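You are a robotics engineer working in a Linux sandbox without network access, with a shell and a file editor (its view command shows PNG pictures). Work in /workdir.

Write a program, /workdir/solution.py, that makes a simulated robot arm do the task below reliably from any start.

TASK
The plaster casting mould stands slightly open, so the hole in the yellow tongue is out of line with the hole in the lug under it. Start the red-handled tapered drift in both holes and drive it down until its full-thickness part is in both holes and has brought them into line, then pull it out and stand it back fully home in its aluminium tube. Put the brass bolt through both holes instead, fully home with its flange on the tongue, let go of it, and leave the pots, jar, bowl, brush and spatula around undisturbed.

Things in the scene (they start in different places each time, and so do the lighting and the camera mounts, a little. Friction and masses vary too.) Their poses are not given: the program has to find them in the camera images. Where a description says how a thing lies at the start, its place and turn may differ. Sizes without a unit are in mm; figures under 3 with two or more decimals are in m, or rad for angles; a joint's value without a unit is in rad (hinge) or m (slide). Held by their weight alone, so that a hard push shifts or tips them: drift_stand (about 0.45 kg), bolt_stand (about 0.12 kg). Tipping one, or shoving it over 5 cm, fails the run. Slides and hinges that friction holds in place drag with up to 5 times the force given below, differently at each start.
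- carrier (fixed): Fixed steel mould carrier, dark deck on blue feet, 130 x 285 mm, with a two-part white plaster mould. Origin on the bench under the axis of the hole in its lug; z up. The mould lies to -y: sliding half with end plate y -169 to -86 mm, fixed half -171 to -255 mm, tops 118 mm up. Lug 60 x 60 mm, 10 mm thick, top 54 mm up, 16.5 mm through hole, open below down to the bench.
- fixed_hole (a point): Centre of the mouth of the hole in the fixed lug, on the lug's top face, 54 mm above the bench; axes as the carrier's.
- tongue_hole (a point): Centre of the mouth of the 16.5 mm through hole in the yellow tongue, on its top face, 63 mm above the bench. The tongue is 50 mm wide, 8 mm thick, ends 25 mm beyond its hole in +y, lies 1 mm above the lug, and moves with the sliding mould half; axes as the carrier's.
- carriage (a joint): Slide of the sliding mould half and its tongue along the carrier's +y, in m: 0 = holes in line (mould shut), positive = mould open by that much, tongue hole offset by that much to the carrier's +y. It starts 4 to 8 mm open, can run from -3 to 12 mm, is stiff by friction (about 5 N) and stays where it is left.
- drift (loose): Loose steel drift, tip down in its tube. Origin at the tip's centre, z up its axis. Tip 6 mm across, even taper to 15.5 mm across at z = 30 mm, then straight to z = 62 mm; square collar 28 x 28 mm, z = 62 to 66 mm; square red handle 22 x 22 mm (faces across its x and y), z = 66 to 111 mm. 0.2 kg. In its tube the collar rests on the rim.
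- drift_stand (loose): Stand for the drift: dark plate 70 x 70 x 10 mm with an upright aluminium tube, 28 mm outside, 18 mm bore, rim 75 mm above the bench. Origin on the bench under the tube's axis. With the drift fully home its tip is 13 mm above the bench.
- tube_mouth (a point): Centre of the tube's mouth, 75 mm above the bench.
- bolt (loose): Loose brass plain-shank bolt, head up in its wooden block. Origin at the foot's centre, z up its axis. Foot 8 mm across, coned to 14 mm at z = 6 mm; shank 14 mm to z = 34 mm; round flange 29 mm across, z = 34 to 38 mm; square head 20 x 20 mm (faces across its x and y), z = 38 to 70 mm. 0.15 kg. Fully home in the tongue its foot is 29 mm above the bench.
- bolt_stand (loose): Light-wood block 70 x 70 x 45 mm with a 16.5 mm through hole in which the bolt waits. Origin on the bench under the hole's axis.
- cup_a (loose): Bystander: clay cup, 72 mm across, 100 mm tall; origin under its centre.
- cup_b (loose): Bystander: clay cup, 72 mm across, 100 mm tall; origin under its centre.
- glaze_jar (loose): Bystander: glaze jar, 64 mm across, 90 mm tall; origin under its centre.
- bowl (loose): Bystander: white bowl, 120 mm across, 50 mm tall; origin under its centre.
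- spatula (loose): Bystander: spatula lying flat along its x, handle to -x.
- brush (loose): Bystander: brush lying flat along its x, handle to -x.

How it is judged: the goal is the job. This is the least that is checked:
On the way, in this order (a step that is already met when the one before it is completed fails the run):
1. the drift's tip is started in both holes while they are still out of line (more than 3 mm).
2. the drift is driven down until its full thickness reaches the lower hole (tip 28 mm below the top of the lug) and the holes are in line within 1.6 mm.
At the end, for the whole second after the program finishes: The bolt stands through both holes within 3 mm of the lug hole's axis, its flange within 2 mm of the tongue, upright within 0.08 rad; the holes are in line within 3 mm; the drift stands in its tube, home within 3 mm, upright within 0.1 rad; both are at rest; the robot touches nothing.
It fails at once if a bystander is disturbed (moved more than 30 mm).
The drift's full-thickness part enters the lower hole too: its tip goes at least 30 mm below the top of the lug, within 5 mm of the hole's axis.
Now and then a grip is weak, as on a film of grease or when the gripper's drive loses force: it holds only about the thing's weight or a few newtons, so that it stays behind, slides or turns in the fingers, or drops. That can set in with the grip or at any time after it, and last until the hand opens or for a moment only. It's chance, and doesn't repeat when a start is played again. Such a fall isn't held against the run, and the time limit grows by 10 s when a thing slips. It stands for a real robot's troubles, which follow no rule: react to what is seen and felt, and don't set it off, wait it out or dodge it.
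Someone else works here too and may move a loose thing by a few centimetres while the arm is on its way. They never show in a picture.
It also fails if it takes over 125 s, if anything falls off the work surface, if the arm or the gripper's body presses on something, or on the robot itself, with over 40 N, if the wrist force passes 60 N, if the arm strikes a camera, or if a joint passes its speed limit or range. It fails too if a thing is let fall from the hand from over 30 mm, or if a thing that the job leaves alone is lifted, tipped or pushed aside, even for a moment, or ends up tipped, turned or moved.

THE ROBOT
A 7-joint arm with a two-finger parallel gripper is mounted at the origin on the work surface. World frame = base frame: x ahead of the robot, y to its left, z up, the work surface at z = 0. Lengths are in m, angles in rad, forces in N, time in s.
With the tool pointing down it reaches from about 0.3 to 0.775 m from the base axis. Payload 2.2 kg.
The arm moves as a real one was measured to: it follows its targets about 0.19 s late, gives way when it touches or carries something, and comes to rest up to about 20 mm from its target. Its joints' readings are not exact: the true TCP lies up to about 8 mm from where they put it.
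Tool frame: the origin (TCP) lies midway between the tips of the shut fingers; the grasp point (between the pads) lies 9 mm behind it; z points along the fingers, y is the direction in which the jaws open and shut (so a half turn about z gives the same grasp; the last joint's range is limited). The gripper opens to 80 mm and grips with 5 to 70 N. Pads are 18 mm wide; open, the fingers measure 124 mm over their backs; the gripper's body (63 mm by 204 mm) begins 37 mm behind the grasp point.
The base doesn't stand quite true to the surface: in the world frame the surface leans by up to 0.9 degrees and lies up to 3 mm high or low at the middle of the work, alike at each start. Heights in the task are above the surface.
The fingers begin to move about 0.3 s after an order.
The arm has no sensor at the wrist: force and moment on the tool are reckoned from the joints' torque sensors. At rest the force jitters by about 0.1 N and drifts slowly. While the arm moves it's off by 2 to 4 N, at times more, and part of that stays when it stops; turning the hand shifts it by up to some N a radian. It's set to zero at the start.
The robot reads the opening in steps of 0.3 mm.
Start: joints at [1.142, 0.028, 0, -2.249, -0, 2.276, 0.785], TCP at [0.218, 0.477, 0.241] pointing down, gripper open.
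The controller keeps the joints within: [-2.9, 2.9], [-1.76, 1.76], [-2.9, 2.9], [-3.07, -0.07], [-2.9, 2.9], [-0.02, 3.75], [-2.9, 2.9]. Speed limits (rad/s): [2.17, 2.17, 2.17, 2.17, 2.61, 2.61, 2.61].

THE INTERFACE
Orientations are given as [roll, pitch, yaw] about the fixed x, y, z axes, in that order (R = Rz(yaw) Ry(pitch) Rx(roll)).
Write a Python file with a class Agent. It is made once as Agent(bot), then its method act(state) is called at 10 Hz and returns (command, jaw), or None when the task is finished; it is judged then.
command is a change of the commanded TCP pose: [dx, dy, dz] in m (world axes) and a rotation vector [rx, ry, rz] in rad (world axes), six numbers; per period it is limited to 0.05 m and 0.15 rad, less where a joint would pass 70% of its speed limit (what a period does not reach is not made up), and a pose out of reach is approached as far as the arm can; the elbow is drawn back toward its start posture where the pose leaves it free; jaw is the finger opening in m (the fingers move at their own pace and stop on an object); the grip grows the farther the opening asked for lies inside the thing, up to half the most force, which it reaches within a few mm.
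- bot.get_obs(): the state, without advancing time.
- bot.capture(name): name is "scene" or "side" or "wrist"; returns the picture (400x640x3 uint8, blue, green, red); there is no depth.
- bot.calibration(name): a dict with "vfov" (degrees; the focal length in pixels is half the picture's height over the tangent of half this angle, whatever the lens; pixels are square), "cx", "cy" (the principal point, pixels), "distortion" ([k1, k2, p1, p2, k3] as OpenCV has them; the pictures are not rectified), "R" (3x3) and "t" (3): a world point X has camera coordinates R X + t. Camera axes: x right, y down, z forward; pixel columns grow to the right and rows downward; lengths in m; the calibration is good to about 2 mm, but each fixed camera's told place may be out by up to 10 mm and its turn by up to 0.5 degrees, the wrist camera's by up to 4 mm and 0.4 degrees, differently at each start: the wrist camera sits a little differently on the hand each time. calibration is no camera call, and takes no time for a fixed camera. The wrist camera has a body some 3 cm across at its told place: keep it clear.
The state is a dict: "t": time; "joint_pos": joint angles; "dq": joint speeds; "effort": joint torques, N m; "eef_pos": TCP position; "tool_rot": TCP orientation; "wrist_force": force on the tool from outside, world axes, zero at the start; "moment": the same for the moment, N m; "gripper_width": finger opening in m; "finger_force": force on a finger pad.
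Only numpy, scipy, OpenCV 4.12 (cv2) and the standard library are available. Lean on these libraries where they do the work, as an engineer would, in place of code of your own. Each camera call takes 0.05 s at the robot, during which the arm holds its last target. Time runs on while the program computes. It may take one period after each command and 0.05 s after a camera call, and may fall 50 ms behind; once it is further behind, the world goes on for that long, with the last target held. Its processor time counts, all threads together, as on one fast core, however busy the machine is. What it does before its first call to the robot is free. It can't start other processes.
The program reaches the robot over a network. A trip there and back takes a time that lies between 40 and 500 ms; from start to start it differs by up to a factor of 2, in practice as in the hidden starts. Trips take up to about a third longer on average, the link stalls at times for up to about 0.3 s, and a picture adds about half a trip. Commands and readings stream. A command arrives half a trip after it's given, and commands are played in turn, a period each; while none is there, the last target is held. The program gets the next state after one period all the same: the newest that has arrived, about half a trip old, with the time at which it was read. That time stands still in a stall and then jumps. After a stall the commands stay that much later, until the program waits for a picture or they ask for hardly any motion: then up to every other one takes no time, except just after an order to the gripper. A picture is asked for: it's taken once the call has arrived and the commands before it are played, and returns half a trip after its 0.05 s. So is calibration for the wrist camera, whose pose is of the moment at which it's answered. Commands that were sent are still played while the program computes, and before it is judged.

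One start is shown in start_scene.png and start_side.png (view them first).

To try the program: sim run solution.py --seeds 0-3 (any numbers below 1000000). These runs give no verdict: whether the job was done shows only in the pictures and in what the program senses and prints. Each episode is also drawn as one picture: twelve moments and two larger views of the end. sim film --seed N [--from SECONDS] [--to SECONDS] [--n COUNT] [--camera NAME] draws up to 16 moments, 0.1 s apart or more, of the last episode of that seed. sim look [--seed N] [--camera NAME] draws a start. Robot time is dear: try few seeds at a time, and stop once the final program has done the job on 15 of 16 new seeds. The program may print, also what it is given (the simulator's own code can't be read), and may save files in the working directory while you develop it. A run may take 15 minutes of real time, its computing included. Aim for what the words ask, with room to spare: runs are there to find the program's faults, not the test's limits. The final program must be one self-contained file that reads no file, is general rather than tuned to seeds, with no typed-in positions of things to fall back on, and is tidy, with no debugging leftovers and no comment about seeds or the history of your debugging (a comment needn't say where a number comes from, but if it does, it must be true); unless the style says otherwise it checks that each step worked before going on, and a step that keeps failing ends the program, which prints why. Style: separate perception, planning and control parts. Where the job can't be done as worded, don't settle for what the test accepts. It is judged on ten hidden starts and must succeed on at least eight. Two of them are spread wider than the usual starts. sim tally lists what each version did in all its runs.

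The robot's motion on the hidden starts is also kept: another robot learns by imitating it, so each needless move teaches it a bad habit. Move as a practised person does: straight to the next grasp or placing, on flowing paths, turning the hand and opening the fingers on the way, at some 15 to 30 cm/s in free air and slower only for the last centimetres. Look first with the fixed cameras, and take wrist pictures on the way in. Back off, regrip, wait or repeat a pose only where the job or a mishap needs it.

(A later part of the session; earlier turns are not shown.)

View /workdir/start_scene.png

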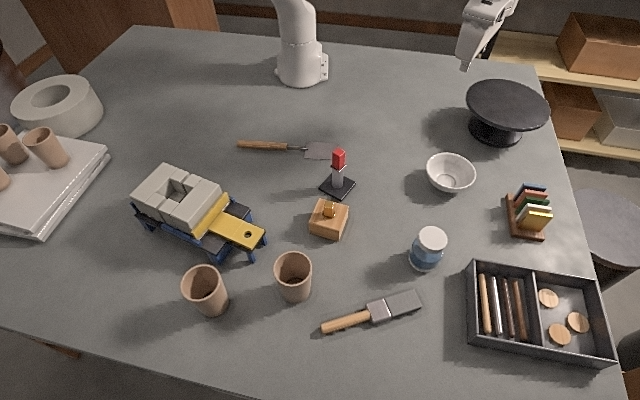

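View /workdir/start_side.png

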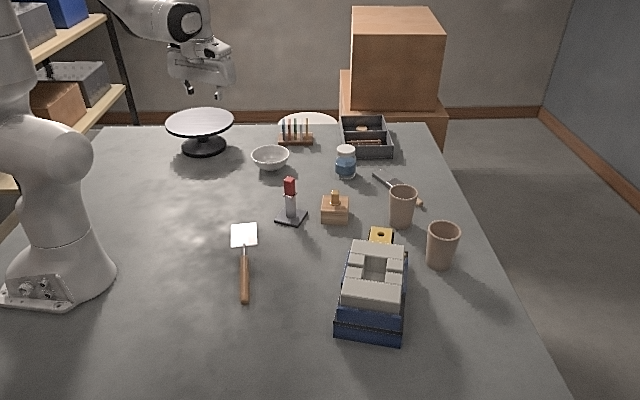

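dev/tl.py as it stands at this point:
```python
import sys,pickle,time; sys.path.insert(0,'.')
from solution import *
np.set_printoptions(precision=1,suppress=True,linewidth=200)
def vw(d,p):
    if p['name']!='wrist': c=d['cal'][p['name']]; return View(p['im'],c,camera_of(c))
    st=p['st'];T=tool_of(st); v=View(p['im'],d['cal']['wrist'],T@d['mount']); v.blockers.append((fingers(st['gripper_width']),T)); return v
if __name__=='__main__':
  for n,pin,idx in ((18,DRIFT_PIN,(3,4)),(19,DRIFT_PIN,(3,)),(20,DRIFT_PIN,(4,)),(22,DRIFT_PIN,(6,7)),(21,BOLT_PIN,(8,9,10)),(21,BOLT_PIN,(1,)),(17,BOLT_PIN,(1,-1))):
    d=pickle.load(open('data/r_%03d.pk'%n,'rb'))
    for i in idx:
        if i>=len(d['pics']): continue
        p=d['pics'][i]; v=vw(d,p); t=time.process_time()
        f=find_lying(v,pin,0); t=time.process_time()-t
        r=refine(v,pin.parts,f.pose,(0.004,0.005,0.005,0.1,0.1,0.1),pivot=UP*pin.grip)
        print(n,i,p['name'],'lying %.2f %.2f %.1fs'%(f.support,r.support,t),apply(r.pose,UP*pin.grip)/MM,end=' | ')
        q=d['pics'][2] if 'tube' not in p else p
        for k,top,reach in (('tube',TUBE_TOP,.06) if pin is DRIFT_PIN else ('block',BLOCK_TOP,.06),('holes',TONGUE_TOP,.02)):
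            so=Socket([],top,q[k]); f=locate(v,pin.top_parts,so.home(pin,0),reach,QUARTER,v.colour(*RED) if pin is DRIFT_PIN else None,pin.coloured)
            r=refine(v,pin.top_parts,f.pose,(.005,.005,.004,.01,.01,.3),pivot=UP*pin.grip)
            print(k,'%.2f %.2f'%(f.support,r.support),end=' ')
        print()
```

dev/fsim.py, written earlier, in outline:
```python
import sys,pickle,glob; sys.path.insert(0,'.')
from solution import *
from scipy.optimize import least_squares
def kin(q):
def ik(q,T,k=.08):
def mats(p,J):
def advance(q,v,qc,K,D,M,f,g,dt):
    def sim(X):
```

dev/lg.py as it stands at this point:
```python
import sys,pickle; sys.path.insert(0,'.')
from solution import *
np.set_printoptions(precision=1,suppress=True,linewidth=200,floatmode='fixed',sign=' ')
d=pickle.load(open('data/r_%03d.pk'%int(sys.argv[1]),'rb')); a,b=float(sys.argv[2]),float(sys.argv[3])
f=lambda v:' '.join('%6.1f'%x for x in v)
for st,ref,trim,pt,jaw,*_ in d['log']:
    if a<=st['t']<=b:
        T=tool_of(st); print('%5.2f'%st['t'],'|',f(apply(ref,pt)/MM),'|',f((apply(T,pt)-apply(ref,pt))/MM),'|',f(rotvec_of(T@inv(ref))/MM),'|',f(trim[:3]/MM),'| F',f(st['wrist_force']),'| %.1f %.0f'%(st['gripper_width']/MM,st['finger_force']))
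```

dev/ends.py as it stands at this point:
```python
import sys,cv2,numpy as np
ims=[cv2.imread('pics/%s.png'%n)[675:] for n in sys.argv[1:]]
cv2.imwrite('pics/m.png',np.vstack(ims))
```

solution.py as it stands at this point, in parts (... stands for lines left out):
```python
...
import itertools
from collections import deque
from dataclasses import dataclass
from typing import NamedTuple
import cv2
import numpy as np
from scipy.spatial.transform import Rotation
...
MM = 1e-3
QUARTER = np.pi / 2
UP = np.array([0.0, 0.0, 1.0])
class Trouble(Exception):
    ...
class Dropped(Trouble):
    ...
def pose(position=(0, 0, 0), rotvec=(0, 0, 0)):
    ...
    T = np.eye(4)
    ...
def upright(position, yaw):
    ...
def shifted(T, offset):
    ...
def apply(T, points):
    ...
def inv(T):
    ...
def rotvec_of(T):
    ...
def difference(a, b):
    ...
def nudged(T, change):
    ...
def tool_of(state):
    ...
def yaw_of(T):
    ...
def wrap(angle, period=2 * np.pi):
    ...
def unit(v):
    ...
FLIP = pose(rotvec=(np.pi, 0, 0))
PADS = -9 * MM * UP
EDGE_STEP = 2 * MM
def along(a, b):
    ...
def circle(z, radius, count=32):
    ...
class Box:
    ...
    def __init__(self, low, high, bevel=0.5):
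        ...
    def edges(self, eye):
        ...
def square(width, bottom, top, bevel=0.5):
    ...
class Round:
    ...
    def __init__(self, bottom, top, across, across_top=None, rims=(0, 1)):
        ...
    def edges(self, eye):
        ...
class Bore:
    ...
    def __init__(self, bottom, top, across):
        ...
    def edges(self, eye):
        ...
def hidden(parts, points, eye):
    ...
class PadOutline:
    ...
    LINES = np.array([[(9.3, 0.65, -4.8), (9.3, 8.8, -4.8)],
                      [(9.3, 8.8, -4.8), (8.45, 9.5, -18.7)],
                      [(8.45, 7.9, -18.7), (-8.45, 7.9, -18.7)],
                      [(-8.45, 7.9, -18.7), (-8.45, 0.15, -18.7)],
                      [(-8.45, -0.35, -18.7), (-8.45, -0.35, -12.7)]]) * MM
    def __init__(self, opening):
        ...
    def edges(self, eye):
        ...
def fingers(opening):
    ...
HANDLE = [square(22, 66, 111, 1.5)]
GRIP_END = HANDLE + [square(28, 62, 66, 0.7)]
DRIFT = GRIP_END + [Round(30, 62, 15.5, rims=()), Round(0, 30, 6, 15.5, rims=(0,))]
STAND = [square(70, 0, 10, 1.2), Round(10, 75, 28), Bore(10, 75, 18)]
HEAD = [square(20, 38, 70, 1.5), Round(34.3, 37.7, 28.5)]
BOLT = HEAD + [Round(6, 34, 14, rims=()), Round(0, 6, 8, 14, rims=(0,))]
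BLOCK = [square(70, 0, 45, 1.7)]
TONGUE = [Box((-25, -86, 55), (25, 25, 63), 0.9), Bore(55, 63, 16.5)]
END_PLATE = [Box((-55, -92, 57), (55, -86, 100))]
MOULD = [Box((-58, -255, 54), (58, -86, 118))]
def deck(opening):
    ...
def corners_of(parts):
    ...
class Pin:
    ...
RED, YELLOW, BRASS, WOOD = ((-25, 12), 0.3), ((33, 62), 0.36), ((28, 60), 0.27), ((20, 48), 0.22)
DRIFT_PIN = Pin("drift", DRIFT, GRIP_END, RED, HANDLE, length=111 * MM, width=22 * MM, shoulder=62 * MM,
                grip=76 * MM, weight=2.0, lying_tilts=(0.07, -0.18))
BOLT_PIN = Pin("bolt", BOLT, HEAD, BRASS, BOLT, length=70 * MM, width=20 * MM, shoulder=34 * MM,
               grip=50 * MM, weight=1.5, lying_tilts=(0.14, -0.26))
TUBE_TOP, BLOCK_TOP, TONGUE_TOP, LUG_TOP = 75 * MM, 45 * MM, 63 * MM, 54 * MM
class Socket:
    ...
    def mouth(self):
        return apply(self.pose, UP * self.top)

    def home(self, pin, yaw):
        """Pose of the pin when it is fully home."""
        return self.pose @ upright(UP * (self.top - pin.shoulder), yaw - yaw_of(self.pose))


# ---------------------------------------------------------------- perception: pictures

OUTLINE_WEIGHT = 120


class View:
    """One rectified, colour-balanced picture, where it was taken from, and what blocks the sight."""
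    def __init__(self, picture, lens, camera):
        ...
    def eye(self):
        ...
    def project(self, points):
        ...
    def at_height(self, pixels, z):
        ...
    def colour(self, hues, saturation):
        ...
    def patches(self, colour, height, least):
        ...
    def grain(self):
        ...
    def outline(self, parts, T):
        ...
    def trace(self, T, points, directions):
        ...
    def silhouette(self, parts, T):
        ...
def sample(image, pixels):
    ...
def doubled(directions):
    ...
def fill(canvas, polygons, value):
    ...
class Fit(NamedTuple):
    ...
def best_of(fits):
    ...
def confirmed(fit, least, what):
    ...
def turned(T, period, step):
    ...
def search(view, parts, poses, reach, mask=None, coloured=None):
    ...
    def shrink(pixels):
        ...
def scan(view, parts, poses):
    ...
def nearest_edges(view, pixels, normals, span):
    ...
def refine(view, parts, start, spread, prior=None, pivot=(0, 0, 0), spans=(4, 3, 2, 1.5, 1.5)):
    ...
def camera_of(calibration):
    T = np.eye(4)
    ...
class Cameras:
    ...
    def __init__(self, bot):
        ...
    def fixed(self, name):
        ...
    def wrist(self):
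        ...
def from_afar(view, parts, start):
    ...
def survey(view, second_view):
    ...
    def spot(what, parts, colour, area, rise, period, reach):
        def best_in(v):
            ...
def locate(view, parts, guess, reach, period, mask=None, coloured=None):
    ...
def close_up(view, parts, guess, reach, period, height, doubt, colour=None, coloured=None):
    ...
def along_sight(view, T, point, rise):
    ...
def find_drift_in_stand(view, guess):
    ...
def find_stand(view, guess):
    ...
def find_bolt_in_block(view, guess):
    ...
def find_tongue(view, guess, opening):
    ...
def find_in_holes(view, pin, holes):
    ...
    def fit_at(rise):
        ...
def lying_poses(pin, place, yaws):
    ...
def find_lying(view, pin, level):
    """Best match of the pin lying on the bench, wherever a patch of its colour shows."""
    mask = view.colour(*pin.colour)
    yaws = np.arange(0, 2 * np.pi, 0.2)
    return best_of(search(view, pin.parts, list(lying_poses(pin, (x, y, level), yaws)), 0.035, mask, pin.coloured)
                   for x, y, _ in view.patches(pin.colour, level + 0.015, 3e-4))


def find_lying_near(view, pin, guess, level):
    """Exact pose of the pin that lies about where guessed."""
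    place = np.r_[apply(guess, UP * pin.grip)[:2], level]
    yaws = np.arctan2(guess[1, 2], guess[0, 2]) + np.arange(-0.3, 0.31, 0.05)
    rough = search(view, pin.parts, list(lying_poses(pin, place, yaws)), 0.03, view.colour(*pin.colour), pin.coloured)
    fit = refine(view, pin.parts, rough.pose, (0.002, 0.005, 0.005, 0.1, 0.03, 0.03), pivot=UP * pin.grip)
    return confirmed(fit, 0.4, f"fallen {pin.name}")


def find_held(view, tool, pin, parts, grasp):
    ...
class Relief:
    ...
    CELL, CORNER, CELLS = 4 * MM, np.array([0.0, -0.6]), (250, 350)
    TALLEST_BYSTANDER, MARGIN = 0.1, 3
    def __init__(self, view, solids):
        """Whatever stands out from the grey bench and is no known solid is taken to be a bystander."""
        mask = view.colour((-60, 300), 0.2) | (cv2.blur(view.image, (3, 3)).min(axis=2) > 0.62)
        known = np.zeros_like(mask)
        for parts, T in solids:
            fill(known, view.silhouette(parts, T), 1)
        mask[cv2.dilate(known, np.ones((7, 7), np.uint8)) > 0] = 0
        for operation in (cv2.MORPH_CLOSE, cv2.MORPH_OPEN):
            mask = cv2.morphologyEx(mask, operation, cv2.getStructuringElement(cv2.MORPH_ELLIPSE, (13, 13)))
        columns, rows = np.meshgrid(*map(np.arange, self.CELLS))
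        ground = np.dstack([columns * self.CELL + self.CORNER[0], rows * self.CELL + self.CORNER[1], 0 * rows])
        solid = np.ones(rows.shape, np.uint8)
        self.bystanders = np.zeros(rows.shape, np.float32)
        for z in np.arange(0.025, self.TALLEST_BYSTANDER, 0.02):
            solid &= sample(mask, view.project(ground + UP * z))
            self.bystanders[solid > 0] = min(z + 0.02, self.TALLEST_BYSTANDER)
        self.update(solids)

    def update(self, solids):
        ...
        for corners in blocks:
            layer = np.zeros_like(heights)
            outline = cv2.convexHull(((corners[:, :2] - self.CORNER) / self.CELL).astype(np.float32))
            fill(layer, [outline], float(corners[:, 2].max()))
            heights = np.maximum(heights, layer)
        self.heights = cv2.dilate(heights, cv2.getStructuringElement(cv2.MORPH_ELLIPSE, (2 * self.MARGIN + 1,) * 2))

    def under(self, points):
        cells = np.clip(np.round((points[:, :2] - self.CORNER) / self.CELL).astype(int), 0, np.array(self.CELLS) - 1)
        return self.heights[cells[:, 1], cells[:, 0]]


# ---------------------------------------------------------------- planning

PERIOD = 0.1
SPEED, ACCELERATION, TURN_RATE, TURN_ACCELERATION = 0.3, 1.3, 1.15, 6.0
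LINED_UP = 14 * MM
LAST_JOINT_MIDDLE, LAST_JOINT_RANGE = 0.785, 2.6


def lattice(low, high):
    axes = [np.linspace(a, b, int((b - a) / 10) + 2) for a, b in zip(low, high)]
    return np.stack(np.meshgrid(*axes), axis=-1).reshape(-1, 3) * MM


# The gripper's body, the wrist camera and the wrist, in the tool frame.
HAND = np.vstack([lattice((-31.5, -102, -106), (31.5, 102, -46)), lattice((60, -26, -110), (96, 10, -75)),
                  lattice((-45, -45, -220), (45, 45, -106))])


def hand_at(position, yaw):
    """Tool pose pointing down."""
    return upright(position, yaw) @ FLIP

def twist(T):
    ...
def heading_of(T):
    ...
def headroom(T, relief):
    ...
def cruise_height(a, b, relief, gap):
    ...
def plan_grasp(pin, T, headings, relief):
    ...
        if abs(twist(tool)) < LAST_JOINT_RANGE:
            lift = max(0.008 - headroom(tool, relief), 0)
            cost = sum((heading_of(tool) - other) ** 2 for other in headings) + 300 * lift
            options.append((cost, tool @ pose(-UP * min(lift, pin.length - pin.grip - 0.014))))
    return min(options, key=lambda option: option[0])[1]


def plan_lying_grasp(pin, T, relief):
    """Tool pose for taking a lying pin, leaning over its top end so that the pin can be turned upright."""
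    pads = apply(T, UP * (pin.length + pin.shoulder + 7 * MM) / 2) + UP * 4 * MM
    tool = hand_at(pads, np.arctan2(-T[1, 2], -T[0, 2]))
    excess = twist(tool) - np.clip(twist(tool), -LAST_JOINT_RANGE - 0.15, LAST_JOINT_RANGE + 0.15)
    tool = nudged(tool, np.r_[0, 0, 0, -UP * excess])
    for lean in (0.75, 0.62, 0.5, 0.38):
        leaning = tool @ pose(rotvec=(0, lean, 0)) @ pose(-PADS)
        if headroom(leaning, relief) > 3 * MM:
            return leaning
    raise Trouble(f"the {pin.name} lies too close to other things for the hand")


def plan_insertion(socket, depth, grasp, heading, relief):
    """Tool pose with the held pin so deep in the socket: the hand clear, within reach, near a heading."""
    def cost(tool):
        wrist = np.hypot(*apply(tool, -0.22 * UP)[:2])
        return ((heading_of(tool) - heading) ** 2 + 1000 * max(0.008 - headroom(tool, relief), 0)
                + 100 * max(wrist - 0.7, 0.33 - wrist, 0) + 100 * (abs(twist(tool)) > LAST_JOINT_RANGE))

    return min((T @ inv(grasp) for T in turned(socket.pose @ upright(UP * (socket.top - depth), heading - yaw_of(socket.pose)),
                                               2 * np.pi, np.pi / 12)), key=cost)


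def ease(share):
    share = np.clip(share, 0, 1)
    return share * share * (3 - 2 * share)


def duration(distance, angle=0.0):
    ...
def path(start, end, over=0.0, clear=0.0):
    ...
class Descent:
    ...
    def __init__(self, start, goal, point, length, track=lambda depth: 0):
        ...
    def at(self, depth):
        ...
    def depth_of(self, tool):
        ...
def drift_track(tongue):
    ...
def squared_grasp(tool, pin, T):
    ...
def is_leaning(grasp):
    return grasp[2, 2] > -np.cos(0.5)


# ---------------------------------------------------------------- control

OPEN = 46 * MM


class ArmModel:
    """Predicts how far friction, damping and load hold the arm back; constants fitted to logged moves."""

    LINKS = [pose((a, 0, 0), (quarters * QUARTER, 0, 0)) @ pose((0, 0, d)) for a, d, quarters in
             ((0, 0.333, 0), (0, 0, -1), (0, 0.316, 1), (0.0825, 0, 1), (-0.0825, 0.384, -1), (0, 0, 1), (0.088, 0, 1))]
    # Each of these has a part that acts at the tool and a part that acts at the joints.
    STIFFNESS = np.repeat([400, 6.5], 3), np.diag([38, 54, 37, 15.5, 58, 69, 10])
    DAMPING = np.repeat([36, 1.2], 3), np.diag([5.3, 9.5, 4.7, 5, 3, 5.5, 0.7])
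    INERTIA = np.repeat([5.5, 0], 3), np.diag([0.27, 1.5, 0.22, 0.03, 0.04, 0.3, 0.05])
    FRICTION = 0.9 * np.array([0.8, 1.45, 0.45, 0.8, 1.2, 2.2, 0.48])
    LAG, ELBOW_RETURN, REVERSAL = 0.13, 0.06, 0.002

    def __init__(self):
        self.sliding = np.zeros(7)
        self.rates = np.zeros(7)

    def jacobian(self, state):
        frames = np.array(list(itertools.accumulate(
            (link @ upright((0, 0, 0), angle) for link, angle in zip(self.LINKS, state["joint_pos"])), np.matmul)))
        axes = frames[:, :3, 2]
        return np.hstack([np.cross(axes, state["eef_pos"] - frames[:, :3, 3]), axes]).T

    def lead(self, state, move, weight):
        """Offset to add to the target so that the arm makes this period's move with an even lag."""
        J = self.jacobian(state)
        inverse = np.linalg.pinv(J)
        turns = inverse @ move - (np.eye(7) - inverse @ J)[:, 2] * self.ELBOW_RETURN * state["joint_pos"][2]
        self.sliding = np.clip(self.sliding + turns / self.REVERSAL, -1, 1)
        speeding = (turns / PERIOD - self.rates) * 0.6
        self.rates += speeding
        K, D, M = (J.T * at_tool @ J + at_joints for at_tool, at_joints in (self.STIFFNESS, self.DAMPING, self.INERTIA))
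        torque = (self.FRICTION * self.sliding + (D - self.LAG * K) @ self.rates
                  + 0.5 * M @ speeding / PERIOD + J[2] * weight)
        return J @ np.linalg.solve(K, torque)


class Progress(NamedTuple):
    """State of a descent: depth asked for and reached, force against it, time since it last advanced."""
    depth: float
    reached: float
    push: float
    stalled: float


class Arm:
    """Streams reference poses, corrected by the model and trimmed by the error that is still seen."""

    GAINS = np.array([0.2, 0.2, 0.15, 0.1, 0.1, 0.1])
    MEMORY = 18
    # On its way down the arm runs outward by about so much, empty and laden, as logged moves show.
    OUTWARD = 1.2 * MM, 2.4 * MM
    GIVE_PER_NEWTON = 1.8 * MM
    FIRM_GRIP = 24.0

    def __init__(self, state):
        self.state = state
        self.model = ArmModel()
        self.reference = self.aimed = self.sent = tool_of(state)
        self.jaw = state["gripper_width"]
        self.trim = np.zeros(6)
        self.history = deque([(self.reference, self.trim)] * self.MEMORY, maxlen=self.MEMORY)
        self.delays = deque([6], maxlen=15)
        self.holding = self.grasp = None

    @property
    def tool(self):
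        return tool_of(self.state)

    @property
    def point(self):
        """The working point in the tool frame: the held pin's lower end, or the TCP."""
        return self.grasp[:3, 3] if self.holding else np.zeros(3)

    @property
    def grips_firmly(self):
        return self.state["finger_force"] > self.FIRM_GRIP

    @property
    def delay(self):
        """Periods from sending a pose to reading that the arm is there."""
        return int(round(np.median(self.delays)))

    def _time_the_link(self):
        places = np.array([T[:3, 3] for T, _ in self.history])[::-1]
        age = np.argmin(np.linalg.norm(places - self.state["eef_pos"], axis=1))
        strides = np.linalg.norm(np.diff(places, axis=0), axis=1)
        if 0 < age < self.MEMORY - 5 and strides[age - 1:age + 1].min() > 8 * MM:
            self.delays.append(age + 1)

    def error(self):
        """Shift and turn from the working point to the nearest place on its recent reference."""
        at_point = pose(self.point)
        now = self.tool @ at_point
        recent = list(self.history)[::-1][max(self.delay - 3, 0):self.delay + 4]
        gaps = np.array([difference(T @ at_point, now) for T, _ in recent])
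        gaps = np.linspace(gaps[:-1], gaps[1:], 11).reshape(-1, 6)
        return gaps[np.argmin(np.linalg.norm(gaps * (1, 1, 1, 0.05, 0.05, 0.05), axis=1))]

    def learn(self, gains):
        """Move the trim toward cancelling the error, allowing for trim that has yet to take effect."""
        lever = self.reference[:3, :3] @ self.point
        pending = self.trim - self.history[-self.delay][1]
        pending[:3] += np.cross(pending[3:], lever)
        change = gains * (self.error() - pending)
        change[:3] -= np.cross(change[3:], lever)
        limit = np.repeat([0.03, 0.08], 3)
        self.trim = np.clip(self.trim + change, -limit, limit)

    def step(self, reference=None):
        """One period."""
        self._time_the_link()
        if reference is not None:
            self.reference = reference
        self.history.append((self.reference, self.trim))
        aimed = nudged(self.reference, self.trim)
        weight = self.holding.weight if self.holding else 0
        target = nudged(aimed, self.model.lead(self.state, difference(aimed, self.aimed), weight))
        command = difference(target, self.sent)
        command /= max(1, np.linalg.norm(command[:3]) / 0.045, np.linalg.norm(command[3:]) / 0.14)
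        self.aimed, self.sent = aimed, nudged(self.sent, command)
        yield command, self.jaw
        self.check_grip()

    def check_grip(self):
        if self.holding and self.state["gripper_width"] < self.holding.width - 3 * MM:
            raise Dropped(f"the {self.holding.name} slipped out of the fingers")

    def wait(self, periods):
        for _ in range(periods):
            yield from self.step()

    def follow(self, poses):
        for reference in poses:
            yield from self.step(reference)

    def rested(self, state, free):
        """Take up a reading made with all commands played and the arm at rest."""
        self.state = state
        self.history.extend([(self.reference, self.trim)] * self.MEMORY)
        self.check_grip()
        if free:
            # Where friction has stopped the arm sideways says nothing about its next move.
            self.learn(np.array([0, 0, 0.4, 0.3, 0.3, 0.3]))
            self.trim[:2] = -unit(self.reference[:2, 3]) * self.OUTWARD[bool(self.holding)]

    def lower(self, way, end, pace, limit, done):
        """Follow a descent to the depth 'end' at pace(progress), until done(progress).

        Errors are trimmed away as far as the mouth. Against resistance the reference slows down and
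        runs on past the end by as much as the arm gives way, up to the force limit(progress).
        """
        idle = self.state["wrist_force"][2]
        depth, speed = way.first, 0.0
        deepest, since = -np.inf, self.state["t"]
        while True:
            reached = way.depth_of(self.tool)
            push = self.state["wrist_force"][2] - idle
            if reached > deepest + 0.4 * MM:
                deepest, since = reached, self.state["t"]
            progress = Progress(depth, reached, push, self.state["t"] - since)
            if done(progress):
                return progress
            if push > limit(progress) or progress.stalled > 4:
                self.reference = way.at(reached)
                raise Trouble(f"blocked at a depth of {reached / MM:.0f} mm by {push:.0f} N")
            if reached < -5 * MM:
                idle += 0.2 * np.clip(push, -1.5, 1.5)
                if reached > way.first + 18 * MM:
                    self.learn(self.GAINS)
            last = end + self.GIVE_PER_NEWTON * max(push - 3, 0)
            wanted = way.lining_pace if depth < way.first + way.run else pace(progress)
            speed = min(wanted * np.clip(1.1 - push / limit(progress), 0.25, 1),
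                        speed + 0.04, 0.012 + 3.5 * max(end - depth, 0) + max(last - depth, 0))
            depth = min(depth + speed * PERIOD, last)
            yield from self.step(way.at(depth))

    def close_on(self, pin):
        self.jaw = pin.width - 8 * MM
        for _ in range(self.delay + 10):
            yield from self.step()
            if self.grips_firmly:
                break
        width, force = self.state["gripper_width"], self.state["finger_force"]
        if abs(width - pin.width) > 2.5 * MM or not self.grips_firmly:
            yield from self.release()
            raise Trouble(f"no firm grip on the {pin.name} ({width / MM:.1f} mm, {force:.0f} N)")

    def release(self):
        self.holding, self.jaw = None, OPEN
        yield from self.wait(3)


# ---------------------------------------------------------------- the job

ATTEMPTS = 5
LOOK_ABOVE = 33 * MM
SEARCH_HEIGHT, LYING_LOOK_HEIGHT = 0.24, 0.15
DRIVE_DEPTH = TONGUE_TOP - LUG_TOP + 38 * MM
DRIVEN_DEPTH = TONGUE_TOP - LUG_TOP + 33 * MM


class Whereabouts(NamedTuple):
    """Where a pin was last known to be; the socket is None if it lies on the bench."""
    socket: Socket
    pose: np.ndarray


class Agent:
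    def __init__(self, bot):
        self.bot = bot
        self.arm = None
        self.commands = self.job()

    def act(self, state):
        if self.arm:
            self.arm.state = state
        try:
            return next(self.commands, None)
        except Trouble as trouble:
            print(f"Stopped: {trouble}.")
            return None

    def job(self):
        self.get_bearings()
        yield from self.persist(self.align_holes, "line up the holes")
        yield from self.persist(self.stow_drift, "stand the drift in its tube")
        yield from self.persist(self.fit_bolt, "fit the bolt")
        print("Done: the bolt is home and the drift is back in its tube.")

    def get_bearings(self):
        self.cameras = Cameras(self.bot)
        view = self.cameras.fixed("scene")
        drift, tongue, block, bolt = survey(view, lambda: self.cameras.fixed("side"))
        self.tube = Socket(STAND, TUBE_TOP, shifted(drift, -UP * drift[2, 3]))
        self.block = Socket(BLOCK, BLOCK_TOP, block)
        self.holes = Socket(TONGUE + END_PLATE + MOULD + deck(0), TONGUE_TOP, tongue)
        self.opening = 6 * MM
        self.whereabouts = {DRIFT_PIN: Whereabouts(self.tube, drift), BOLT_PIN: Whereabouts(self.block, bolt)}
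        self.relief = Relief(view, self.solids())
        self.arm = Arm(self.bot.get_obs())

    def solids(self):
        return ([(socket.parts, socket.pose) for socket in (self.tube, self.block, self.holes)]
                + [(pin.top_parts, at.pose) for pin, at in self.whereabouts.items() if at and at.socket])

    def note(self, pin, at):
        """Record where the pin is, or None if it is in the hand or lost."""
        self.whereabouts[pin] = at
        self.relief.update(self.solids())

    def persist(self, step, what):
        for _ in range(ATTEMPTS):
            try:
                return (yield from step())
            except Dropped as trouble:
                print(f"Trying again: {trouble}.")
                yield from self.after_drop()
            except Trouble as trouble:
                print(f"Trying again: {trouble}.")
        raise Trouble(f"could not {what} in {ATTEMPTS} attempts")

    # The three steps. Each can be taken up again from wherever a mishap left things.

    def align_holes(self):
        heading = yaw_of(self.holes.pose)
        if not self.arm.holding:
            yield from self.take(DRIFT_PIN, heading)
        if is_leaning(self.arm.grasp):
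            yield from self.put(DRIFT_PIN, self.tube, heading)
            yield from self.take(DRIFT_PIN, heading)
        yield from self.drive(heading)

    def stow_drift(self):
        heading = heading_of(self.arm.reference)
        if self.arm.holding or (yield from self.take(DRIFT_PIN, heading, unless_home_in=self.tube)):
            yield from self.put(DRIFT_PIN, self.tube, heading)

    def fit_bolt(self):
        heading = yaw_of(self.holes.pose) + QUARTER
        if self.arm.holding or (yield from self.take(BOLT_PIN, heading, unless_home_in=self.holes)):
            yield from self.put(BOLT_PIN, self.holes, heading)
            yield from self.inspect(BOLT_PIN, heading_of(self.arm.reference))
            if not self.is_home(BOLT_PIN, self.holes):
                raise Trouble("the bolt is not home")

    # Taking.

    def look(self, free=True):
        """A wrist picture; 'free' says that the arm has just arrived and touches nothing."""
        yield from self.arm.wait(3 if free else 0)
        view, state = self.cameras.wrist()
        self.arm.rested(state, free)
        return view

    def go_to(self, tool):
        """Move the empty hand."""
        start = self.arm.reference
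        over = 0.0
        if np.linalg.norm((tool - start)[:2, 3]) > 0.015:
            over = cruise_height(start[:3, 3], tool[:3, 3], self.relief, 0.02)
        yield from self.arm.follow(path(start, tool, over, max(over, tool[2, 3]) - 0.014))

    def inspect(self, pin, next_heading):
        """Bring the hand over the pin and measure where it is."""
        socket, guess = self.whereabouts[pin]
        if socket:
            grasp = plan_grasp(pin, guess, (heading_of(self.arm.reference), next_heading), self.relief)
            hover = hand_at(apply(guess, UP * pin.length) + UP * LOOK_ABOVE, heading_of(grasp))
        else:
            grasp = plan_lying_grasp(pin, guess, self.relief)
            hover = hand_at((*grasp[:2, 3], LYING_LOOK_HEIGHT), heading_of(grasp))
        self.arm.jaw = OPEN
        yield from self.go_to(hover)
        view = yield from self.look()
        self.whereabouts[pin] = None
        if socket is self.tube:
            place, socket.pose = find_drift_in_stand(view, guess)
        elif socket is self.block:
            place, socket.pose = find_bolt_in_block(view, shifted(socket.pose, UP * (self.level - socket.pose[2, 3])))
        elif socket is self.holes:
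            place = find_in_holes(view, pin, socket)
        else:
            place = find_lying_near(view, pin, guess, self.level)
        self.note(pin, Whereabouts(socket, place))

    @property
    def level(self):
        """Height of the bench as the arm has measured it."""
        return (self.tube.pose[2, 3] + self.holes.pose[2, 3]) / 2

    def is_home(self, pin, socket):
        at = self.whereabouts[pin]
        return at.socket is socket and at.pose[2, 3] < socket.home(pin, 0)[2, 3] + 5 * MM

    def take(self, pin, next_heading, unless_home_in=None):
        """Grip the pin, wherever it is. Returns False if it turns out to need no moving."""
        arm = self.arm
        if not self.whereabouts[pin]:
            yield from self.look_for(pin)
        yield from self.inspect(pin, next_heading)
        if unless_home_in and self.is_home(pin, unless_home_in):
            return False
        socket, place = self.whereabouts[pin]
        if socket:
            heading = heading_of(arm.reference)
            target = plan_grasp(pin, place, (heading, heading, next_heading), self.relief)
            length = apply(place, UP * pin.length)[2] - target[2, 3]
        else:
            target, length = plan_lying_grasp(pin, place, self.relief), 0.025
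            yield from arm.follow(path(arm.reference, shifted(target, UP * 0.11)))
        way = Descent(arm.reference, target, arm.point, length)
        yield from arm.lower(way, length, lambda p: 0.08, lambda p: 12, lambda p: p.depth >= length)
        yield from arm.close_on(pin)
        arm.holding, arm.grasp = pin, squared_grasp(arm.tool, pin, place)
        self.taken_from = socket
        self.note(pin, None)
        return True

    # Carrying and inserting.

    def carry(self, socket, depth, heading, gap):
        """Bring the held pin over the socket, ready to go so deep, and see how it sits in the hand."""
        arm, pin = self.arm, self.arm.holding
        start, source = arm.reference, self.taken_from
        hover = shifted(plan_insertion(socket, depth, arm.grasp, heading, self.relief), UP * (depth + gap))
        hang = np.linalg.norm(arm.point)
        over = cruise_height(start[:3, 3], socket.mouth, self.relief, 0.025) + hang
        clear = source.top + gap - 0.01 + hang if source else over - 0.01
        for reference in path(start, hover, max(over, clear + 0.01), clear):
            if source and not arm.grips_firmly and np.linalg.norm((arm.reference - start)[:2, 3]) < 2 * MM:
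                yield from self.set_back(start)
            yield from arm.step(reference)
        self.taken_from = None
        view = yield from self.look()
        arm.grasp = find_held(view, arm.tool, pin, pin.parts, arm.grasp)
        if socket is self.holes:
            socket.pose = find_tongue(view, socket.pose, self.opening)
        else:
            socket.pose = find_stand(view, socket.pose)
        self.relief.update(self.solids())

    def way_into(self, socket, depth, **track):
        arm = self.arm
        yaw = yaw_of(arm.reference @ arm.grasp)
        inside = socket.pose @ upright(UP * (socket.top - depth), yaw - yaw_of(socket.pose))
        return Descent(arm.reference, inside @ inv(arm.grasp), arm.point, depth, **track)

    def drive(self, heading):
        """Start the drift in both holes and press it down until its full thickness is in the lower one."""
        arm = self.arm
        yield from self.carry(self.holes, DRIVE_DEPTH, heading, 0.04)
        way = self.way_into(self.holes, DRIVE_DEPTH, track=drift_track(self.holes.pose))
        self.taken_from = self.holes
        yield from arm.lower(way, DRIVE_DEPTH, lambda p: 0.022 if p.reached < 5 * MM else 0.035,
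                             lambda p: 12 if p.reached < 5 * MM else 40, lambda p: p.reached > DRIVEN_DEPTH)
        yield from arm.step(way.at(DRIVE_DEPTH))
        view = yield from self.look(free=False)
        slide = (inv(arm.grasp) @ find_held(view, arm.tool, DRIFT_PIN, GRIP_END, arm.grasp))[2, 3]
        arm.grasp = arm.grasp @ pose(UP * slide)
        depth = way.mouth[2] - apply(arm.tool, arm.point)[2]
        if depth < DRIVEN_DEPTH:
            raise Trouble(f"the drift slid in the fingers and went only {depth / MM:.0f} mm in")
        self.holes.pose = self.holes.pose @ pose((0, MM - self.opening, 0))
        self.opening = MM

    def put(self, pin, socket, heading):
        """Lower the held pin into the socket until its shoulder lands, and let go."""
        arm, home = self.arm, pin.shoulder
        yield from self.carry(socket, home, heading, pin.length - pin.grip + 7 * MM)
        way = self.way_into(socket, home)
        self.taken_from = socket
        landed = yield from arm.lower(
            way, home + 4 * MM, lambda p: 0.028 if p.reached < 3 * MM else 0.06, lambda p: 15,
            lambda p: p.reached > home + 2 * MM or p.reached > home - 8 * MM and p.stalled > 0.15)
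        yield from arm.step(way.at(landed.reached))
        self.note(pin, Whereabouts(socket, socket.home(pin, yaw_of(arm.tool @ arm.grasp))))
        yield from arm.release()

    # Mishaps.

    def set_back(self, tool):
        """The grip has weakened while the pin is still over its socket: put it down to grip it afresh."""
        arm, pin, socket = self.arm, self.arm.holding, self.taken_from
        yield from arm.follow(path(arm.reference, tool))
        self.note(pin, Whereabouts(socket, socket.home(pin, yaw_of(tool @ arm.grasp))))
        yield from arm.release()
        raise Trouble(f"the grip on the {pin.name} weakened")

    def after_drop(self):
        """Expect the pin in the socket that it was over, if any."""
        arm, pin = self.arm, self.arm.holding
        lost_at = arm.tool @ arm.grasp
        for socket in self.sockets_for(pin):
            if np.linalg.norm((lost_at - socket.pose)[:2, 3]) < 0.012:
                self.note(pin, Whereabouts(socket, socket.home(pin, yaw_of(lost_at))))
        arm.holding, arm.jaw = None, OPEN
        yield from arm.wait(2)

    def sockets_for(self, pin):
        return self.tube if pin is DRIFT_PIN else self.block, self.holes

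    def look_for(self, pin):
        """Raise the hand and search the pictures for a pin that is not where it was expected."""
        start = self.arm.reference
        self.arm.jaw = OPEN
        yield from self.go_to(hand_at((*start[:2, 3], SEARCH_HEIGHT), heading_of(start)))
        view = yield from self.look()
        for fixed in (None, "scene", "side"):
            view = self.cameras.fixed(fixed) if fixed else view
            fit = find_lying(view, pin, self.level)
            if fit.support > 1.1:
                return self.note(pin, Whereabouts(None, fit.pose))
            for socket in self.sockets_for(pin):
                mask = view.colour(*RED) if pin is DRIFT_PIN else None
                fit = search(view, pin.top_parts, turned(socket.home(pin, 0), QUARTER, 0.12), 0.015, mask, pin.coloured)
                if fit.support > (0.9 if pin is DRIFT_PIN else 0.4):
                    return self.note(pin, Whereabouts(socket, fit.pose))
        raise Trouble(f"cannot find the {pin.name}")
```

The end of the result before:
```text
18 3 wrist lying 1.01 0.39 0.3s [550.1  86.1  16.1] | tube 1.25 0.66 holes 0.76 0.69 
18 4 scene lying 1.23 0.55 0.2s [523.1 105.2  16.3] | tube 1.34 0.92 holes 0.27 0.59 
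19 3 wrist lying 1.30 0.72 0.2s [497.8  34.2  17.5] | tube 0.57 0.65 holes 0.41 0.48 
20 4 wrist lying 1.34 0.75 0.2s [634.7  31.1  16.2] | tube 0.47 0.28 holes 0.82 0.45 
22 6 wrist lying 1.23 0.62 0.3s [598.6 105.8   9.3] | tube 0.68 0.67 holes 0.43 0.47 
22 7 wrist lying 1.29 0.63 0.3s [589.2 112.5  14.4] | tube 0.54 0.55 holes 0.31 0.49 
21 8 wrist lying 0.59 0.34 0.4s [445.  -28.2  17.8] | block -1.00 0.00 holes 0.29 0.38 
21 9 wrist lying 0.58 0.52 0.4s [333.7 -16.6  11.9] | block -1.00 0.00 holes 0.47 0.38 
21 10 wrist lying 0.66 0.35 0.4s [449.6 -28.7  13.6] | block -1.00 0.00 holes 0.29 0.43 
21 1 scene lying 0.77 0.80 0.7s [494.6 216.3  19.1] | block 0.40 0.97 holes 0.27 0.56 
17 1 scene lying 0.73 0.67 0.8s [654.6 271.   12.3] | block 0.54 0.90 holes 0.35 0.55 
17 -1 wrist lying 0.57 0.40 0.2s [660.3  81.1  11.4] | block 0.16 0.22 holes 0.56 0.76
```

```bash
cd /workdir && python3 - <<'E'
p='dev/b.py'; s=open(p).read()
a=s.index('def plan_lying_grasp'); b=s.index('def plan_insertion')
s=s[:a]+'''def within_reach(tool):
    """Whether the arm can take up a tool pose that may lean."""
    return 0.3 < np.hypot(*apply(tool, -0.22 * UP)[:2]) < 0.72 and abs(twist(tool)) < LAST_JOINT_RANGE - 0.15


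def lying_grasp(pin, T, lean, turn=0.0, roll=0.0):
    """Tool pose with the pads on a lying pin's top end; with no turn, a positive lean is over that end."""
    pads = apply(T, UP * (pin.length + pin.shoulder + 7 * MM) / 2) + UP * 5 * MM
    tool = hand_at(pads, np.arctan2(-T[1, 2], -T[0, 2]) + turn)
    return tool @ pose(rotvec=(roll, 0, 0)) @ pose(rotvec=(0, lean, 0)) @ pose(-PADS)


def plan_lying_grasp(pin, T, relief):
    """Tool pose for taking a lying pin, and whether it leans enough for the pin to be turned upright.

    The jaws may be a little askew, since they square the pin as they close.
    """
    options = []
    for lean, flip, skew, roll in itertools.product((BEST_LEAN, 0.55, 0.25, 0, -0.25, -0.5, -BEST_LEAN), (0, np.pi),
                                                    (0, -0.2, 0.2, -0.4, 0.4), (0, -0.15, 0.15, -0.3, 0.3)):
        tool = lying_grasp(pin, T, lean, flip + skew, roll)
        if within_reach(tool) and headroom(tool, relief) > 3 * MM:
            rights = lean > 0.5 and not flip
            options.append((abs(skew) + 2 * abs(roll) + (-lean if rights else 2 + 0.2 * abs(lean)), tool, rights))
    if not options:
        raise Trouble(f"the {pin.name} lies too close to other things for the hand")
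    return min(options, key=lambda option: option[0])[1:]


def plan_laying(pin, tool, grasp, relief):
    """Tool pose that lays the held pin on bare bench nearby, where the hand can lean over its top end."""
    steps = np.arange(-0.24, 0.25, 0.03)
    changes = itertools.product(steps, steps, [0], [0], [0], np.arange(-3, 3.1, 0.5))
    for change in sorted(changes, key=lambda change: np.hypot(*change[:2]) + 0.04 * abs(change[5])):
        end = nudged(tool, np.array(change))
        regrip = lying_grasp(pin, end @ grasp, BEST_LEAN)
        if (relief.is_bare(apply(end @ grasp, corners_of(pin.parts))) and within_reach(end) and within_reach(regrip)
                and all(headroom(shifted(T, margin), relief) > 3 * MM
                        for T in (end, regrip) for margin in circle(0, 0.015, 4)[0])):
            return end
    raise Trouble(f"there is no bare place to lay the {pin.name}")


'''+s[b:]
a=s.index('def plan_insertion'); b=s.index('def ease')
s=s[:a]+'''def plan_insertion(socket, depth, grasp, heading, relief):
    """Tool pose with the held pin so deep in the socket: the hand clear, within reach, near a heading."""
    def cost(tool):
        return ((heading_of(tool) - heading) ** 2 + 1000 * max(0.008 - headroom(tool, relief), 0)
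                + 100 * (not within_reach(tool)))

    inside = socket.pose @ upright(UP * (socket.top - depth), heading - yaw_of(socket.pose))
    return min((T @ inv(grasp) for T in turned(inside, 2 * np.pi, np.pi / 12)), key=cost)


'''+s[b:]
s=s.replace('''LAST_JOINT_MIDDLE, LAST_JOINT_RANGE = 0.785, 2.6
''','''LAST_JOINT_MIDDLE, LAST_JOINT_RANGE = 0.785, 2.6
BEST_LEAN = 0.75
''')
s=s.replace('''# The gripper's body, the wrist camera and the wrist, in the tool frame.
HAND = np.vstack([lattice((-31.5, -102, -106), (31.5, 102, -46)), lattice((60, -26, -110), (96, 10, -75)),
                  lattice((-45, -45, -220), (45, 45, -106))])''','''# The fingers, the gripper's body, the wrist camera and the wrist, in the tool frame.
HAND = np.vstack([lattice((0, -38, -46), (0, 38, -15)), lattice((-31.5, -102, -106), (31.5, 102, -46)),
                  lattice((60, -26, -110), (96, 10, -75)), lattice((-45, -45, -220), (45, 45, -106))])''')
s=s.replace('''        known = np.zeros_like(mask)
''','''        edges = (np.linalg.norm(view.grain(), axis=2) > 0.75).astype(np.uint8)
        cluttered = cv2.dilate(mask | edges, cv2.getStructuringElement(cv2.MORPH_ELLIPSE, (25, 25)))
        known = np.zeros_like(mask)
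''')
s=s.replace('''        solid = np.ones(rows.shape, np.uint8)
''','''        self.cluttered = sample(cluttered, view.project(ground))
        solid = np.ones(rows.shape, np.uint8)
''')
s=s.replace('''    def under(self, points):
        cells = np.clip(np.round((points[:, :2] - self.CORNER) / self.CELL).astype(int), 0, np.array(self.CELLS) - 1)
        return self.heights[cells[:, 1], cells[:, 0]]
''','''    def cells(self, points):
        cells = np.clip(np.round((points[:, :2] - self.CORNER) / self.CELL).astype(int), 0, np.array(self.CELLS) - 1)
        return cells[:, 1], cells[:, 0]

    def under(self, points):
        return self.heights[self.cells(points)]

    def is_bare(self, points):
        return not (self.cluttered[self.cells(points)].any() or self.under(points).any())
''')
s=s.replace('''def find_lying_near(''','''def find_lost(view, pin, sockets, level):
    """The socket that the pin stands in (None if it lies on the bench) and its rough pose; None if unseen."""
    mask = view.colour(*RED) if pin is DRIFT_PIN else None
    for socket, reach in zip(sockets, (0.06, 0.02)):
        rough = locate(view, pin.top_parts, socket.home(pin, 0), reach, QUARTER, mask, pin.coloured)
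        fit = refine(view, pin.top_parts, rough.pose, (0.005, 0.005, 0.004, 0.01, 0.01, 0.3), pivot=UP * pin.grip)
        if rough.support > (0.38 if mask is None else 1.0) and fit.support > 0.62:
            return Whereabouts(socket, rough.pose)
    fit = find_lying(view, pin, level)
    return Whereabouts(None, fit.pose) if fit.support > 1.05 else None


def find_lying_near(''')
s=s.replace('''"""The socket that the pin stands in (None if it lies on the bench) and its rough pose; None if unseen."""''','''"""Rough whereabouts of the pin, or None; the sockets are its loose holder and the mould's holes."""''')
open(p,'w').write(s)

p='dev/d.py'; s=open(p).read()
a=s.index('class Whereabouts'); b=s.index('class Agent'); W=s[a:b]; s=s[:a]+s[b:]
t=open('dev/a.py').read()
t=t.replace('# ---------------------------------------------------------------- perception: pictures',W+'# ---------------------------------------------------------------- perception: pictures')
open('dev/a.py','w').write(t)
s=s.replace('ATTEMPTS = 5','ATTEMPTS = 6')
s=s.replace('''            grasp = plan_lying_grasp(pin, guess, self.relief)
            hover = hand_at((*grasp[:2, 3], LYING_LOOK_HEIGHT), heading_of(grasp))
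''','''            middle = apply(guess, UP * pin.length / 2)
            hover = hand_at((*middle[:2], LYING_LOOK_HEIGHT), heading_of(self.arm.reference)) @ pose((-0.03, 0, 0))
''')
s=s.replace('''            place, socket.pose = find_bolt_in_block(view, shifted(socket.pose, UP * (self.level - socket.pose[2, 3])))
''','''            place, socket.pose = find_bolt_in_block(view, upright((*guess[:2, 3], self.level), yaw_of(socket.pose)))
''')
s=s.replace('''            length = apply(place, UP * pin.length)[2] - target[2, 3]
        else:
            target, length = plan_lying_grasp(pin, place, self.relief), 0.025
            yield from arm.follow(path(arm.reference, shifted(target, UP * 0.11)))
''','''            length, rights = apply(place, UP * pin.length)[2] - target[2, 3], True
        else:
            (target, rights), length = plan_lying_grasp(pin, place, self.relief), 0.025
            yield from arm.follow(path(arm.reference, shifted(target, UP * 0.125)))
''')
s=s.replace('''        self.note(pin, None)
        return True
''','''        self.note(pin, None)
        if not rights:
            yield from self.lay_clear()
            raise Trouble(f"the {pin.name} had to be laid clear of other things first")
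        return True
''')
a=s.index('    def put('); b=s.index('    # Mishaps.')
s=s[:a]+'''    def put(self, pin, socket, heading):
        """Lower the held pin into the socket until its shoulder lands, and let go."""
        yield from self.carry(socket, pin.shoulder, heading, pin.length - pin.grip + 7 * MM)
        self.taken_from = socket
        yield from self.arm.land(self.way_into(socket, pin.shoulder))
        self.note(pin, Whereabouts(socket, socket.home(pin, yaw_of(self.arm.tool @ self.arm.grasp))))
        yield from self.arm.release()

'''+s[b:]
s=s.replace('''    def after_drop(self):''','''    def lay_clear(self):
        """Move a pin that was gripped as it lay to a place where it can be gripped better."""
        arm, pin, start = self.arm, self.arm.holding, self.arm.reference
        end = plan_laying(pin, start, arm.grasp, self.relief)
        over = cruise_height(start[:3, 3], end[:3, 3], self.relief, 0.03) + 0.015
        yield from arm.follow(path(start, shifted(end, UP * 0.04), over, over - 0.02))
        yield from arm.land(Descent(arm.reference, end, arm.point, 0.015))
        self.note(pin, Whereabouts(None, end @ arm.grasp))
        yield from arm.release()

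    def after_drop(self):''')
s=s.replace('''        lost_at = arm.tool @ arm.grasp
        for socket in self.sockets_for(pin):
            if np.linalg.norm((lost_at - socket.pose)[:2, 3]) < 0.012:
                self.note(pin, Whereabouts(socket, socket.home(pin, yaw_of(lost_at))))
''','''        self.last_seen = arm.tool @ arm.grasp
        for socket in self.sockets_for(pin):
            if np.linalg.norm((self.last_seen - socket.pose)[:2, 3]) < 0.012:
                self.note(pin, Whereabouts(socket, socket.home(pin, yaw_of(self.last_seen))))
''')
s=s.replace('''        self.whereabouts[pin] = None
        if socket is self.tube''','''        self.whereabouts[pin], self.last_seen = None, guess
        if socket is self.tube''')
a=s.index('    def look_for(')
s=s[:a]+'''    def look_for(self, pin):
        """Search the pictures for a pin that is not where it was expected, from above where it was lost."""
        self.arm.jaw = OPEN
        yield from self.go_to(hand_at((*self.last_seen[:2, 3], SEARCH_HEIGHT), heading_of(self.arm.reference)))
        view = yield from self.look()
        for fixed in (None, "scene", "side"):
            found = find_lost(self.cameras.fixed(fixed) if fixed else view, pin, self.sockets_for(pin), self.level)
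            if found:
                return self.note(pin, found)
        raise Trouble(f"cannot find the {pin.name}")
'''
open(p,'w').write(s)

p='dev/c.py'; s=open(p).read()
s=s.replace('''    def close_on(self''','''    def land(self, way):
        """Lower the held pin until it is felt to rest at the end of the way."""
        end = way.length
        landed = yield from self.lower(
            way, end + 4 * MM, lambda p: 0.028 if p.reached < 3 * MM else 0.06, lambda p: 15,
            lambda p: p.reached > end + 2 * MM or p.reached > end - 8 * MM and p.stalled > 0.15)
        yield from self.step(way.at(landed.reached))

    def close_on(self''')
open(p,'w').write(s)
E
cat dev/[abcd].py > solution.py
cat > dev/tg.py <<'E'
import sys; sys.path.insert(0,'dev')
from tl import *
from fsim import ik,kin,Q0
LO=np.array([-2.9,-1.76,-2.9,-3.07,-2.9,-.02,-2.9]);HI=np.array([2.9,1.76,2.9,-.07,2.9,3.75,2.9])
def run(q,poses):
    m=9;v=0
    for T in poses:
        n=ik(q,T); v=max(v,abs(n-q).max()*10); q=n; m=min(m,(q-LO).min(),(HI-q).min())
    return q,m,v
maps=[]
for n,idx in ((19,3),(20,4),(22,7)):
    d=pickle.load(open('data/r_%03d.pk'%n,'rb')); p=d['pics'][idx]; sv=vw(d,d['pics'][1]); dr,to,bl,bo=survey(sv,None)
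    tube=Socket(STAND,TUBE_TOP,p['tube']); holes=Socket(TONGUE+END_PLATE+MOULD+deck(0),TONGUE_TOP,p['holes']); block=Socket(BLOCK,BLOCK_TOP,bl)
    R=Relief(sv,[(STAND,shifted(dr,-UP*.013)),(holes.parts,to),(BLOCK,bl),(GRIP_END,dr),(HEAD,bo)]); R.update([(s.parts,s.pose) for s in (tube,holes,block)]+[(HEAD,bo)])
    at=find_lost(vw(d,p),DRIFT_PIN,(tube,holes),0); pin=DRIFT_PIN; T=at.pose
    m=np.dstack([R.heights*2000,R.cluttered*120,R.heights*0]).clip(0,255).astype(np.uint8)
    def dr_(T,c):
        for x in apply(T,corners_of(pin.parts)): m[R.cells(x[None])]=c
    dr_(T,(0,0,255))
    try:
        t=time.process_time(); tool,ok=plan_lying_grasp(pin,T,R); g=squared_grasp(tool,pin,T); print(n,'grasp',ok,'tool z',tool[:3,2],'pin axis',g[:3,2],'%.2fs'%(time.process_time()-t))
        q,a,v=run(Q0,path(kin(Q0)[0],shifted(tool,UP*.125))); q,a,v=run(q,path(kin(q)[0],tool)); print('   q',q,a,v)
        if not ok:
            t=time.process_time(); end=plan_laying(pin,tool,g,R); T=end@g; dr_(T,(255,255,255)); print('   lay',(end-tool)[:3,3]/MM,'%.2fs'%(time.process_time()-t))
            q,a,v=run(q,path(tool,end,.14,.12)); print('   q',q,a,v)
            tool,ok=plan_lying_grasp(pin,T,R); g=squared_grasp(tool,pin,T); q,a,v=run(q,path(end,tool,.14,.12)); print('   regrip',ok,g[:3,2],q,a,v)
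        ins=plan_insertion(tube,.062,g,heading_of(tool),R); q,a,v=run(q,path(tool,shifted(ins,UP*.1),.2,.19)); print('   insert',ins[:3,2],headroom(ins,R),q,a,v)
    except Trouble as e: print(n,e)
    maps.append(cv2.resize(m,None,fx=2,fy=2,interpolation=0))
cv2.imwrite('pics/m.png',np.hstack(maps))
E
python3 dev/tg.py
```

View /workdir/pics/m.png

```text
19 the drift lies too close to other things for the hand
20 the drift lies too close to other things for the hand
22 grasp True tool z [-0.502  0.146 -0.853] pin axis [-0.735 -0.    -0.678] 0.05s
   q [ 0.2    0.925 -0.116 -1.426  0.301  1.814 -2.12 ] 0.7785353230600398 0.4186912076388838
   insert [ 0.706 -0.205 -0.678] 0.033105462827554305 [ 0.582  0.109 -0.194 -2.38  -1.654  2.681 -0.182] 0.6899085027786191 1.98020706273072
```

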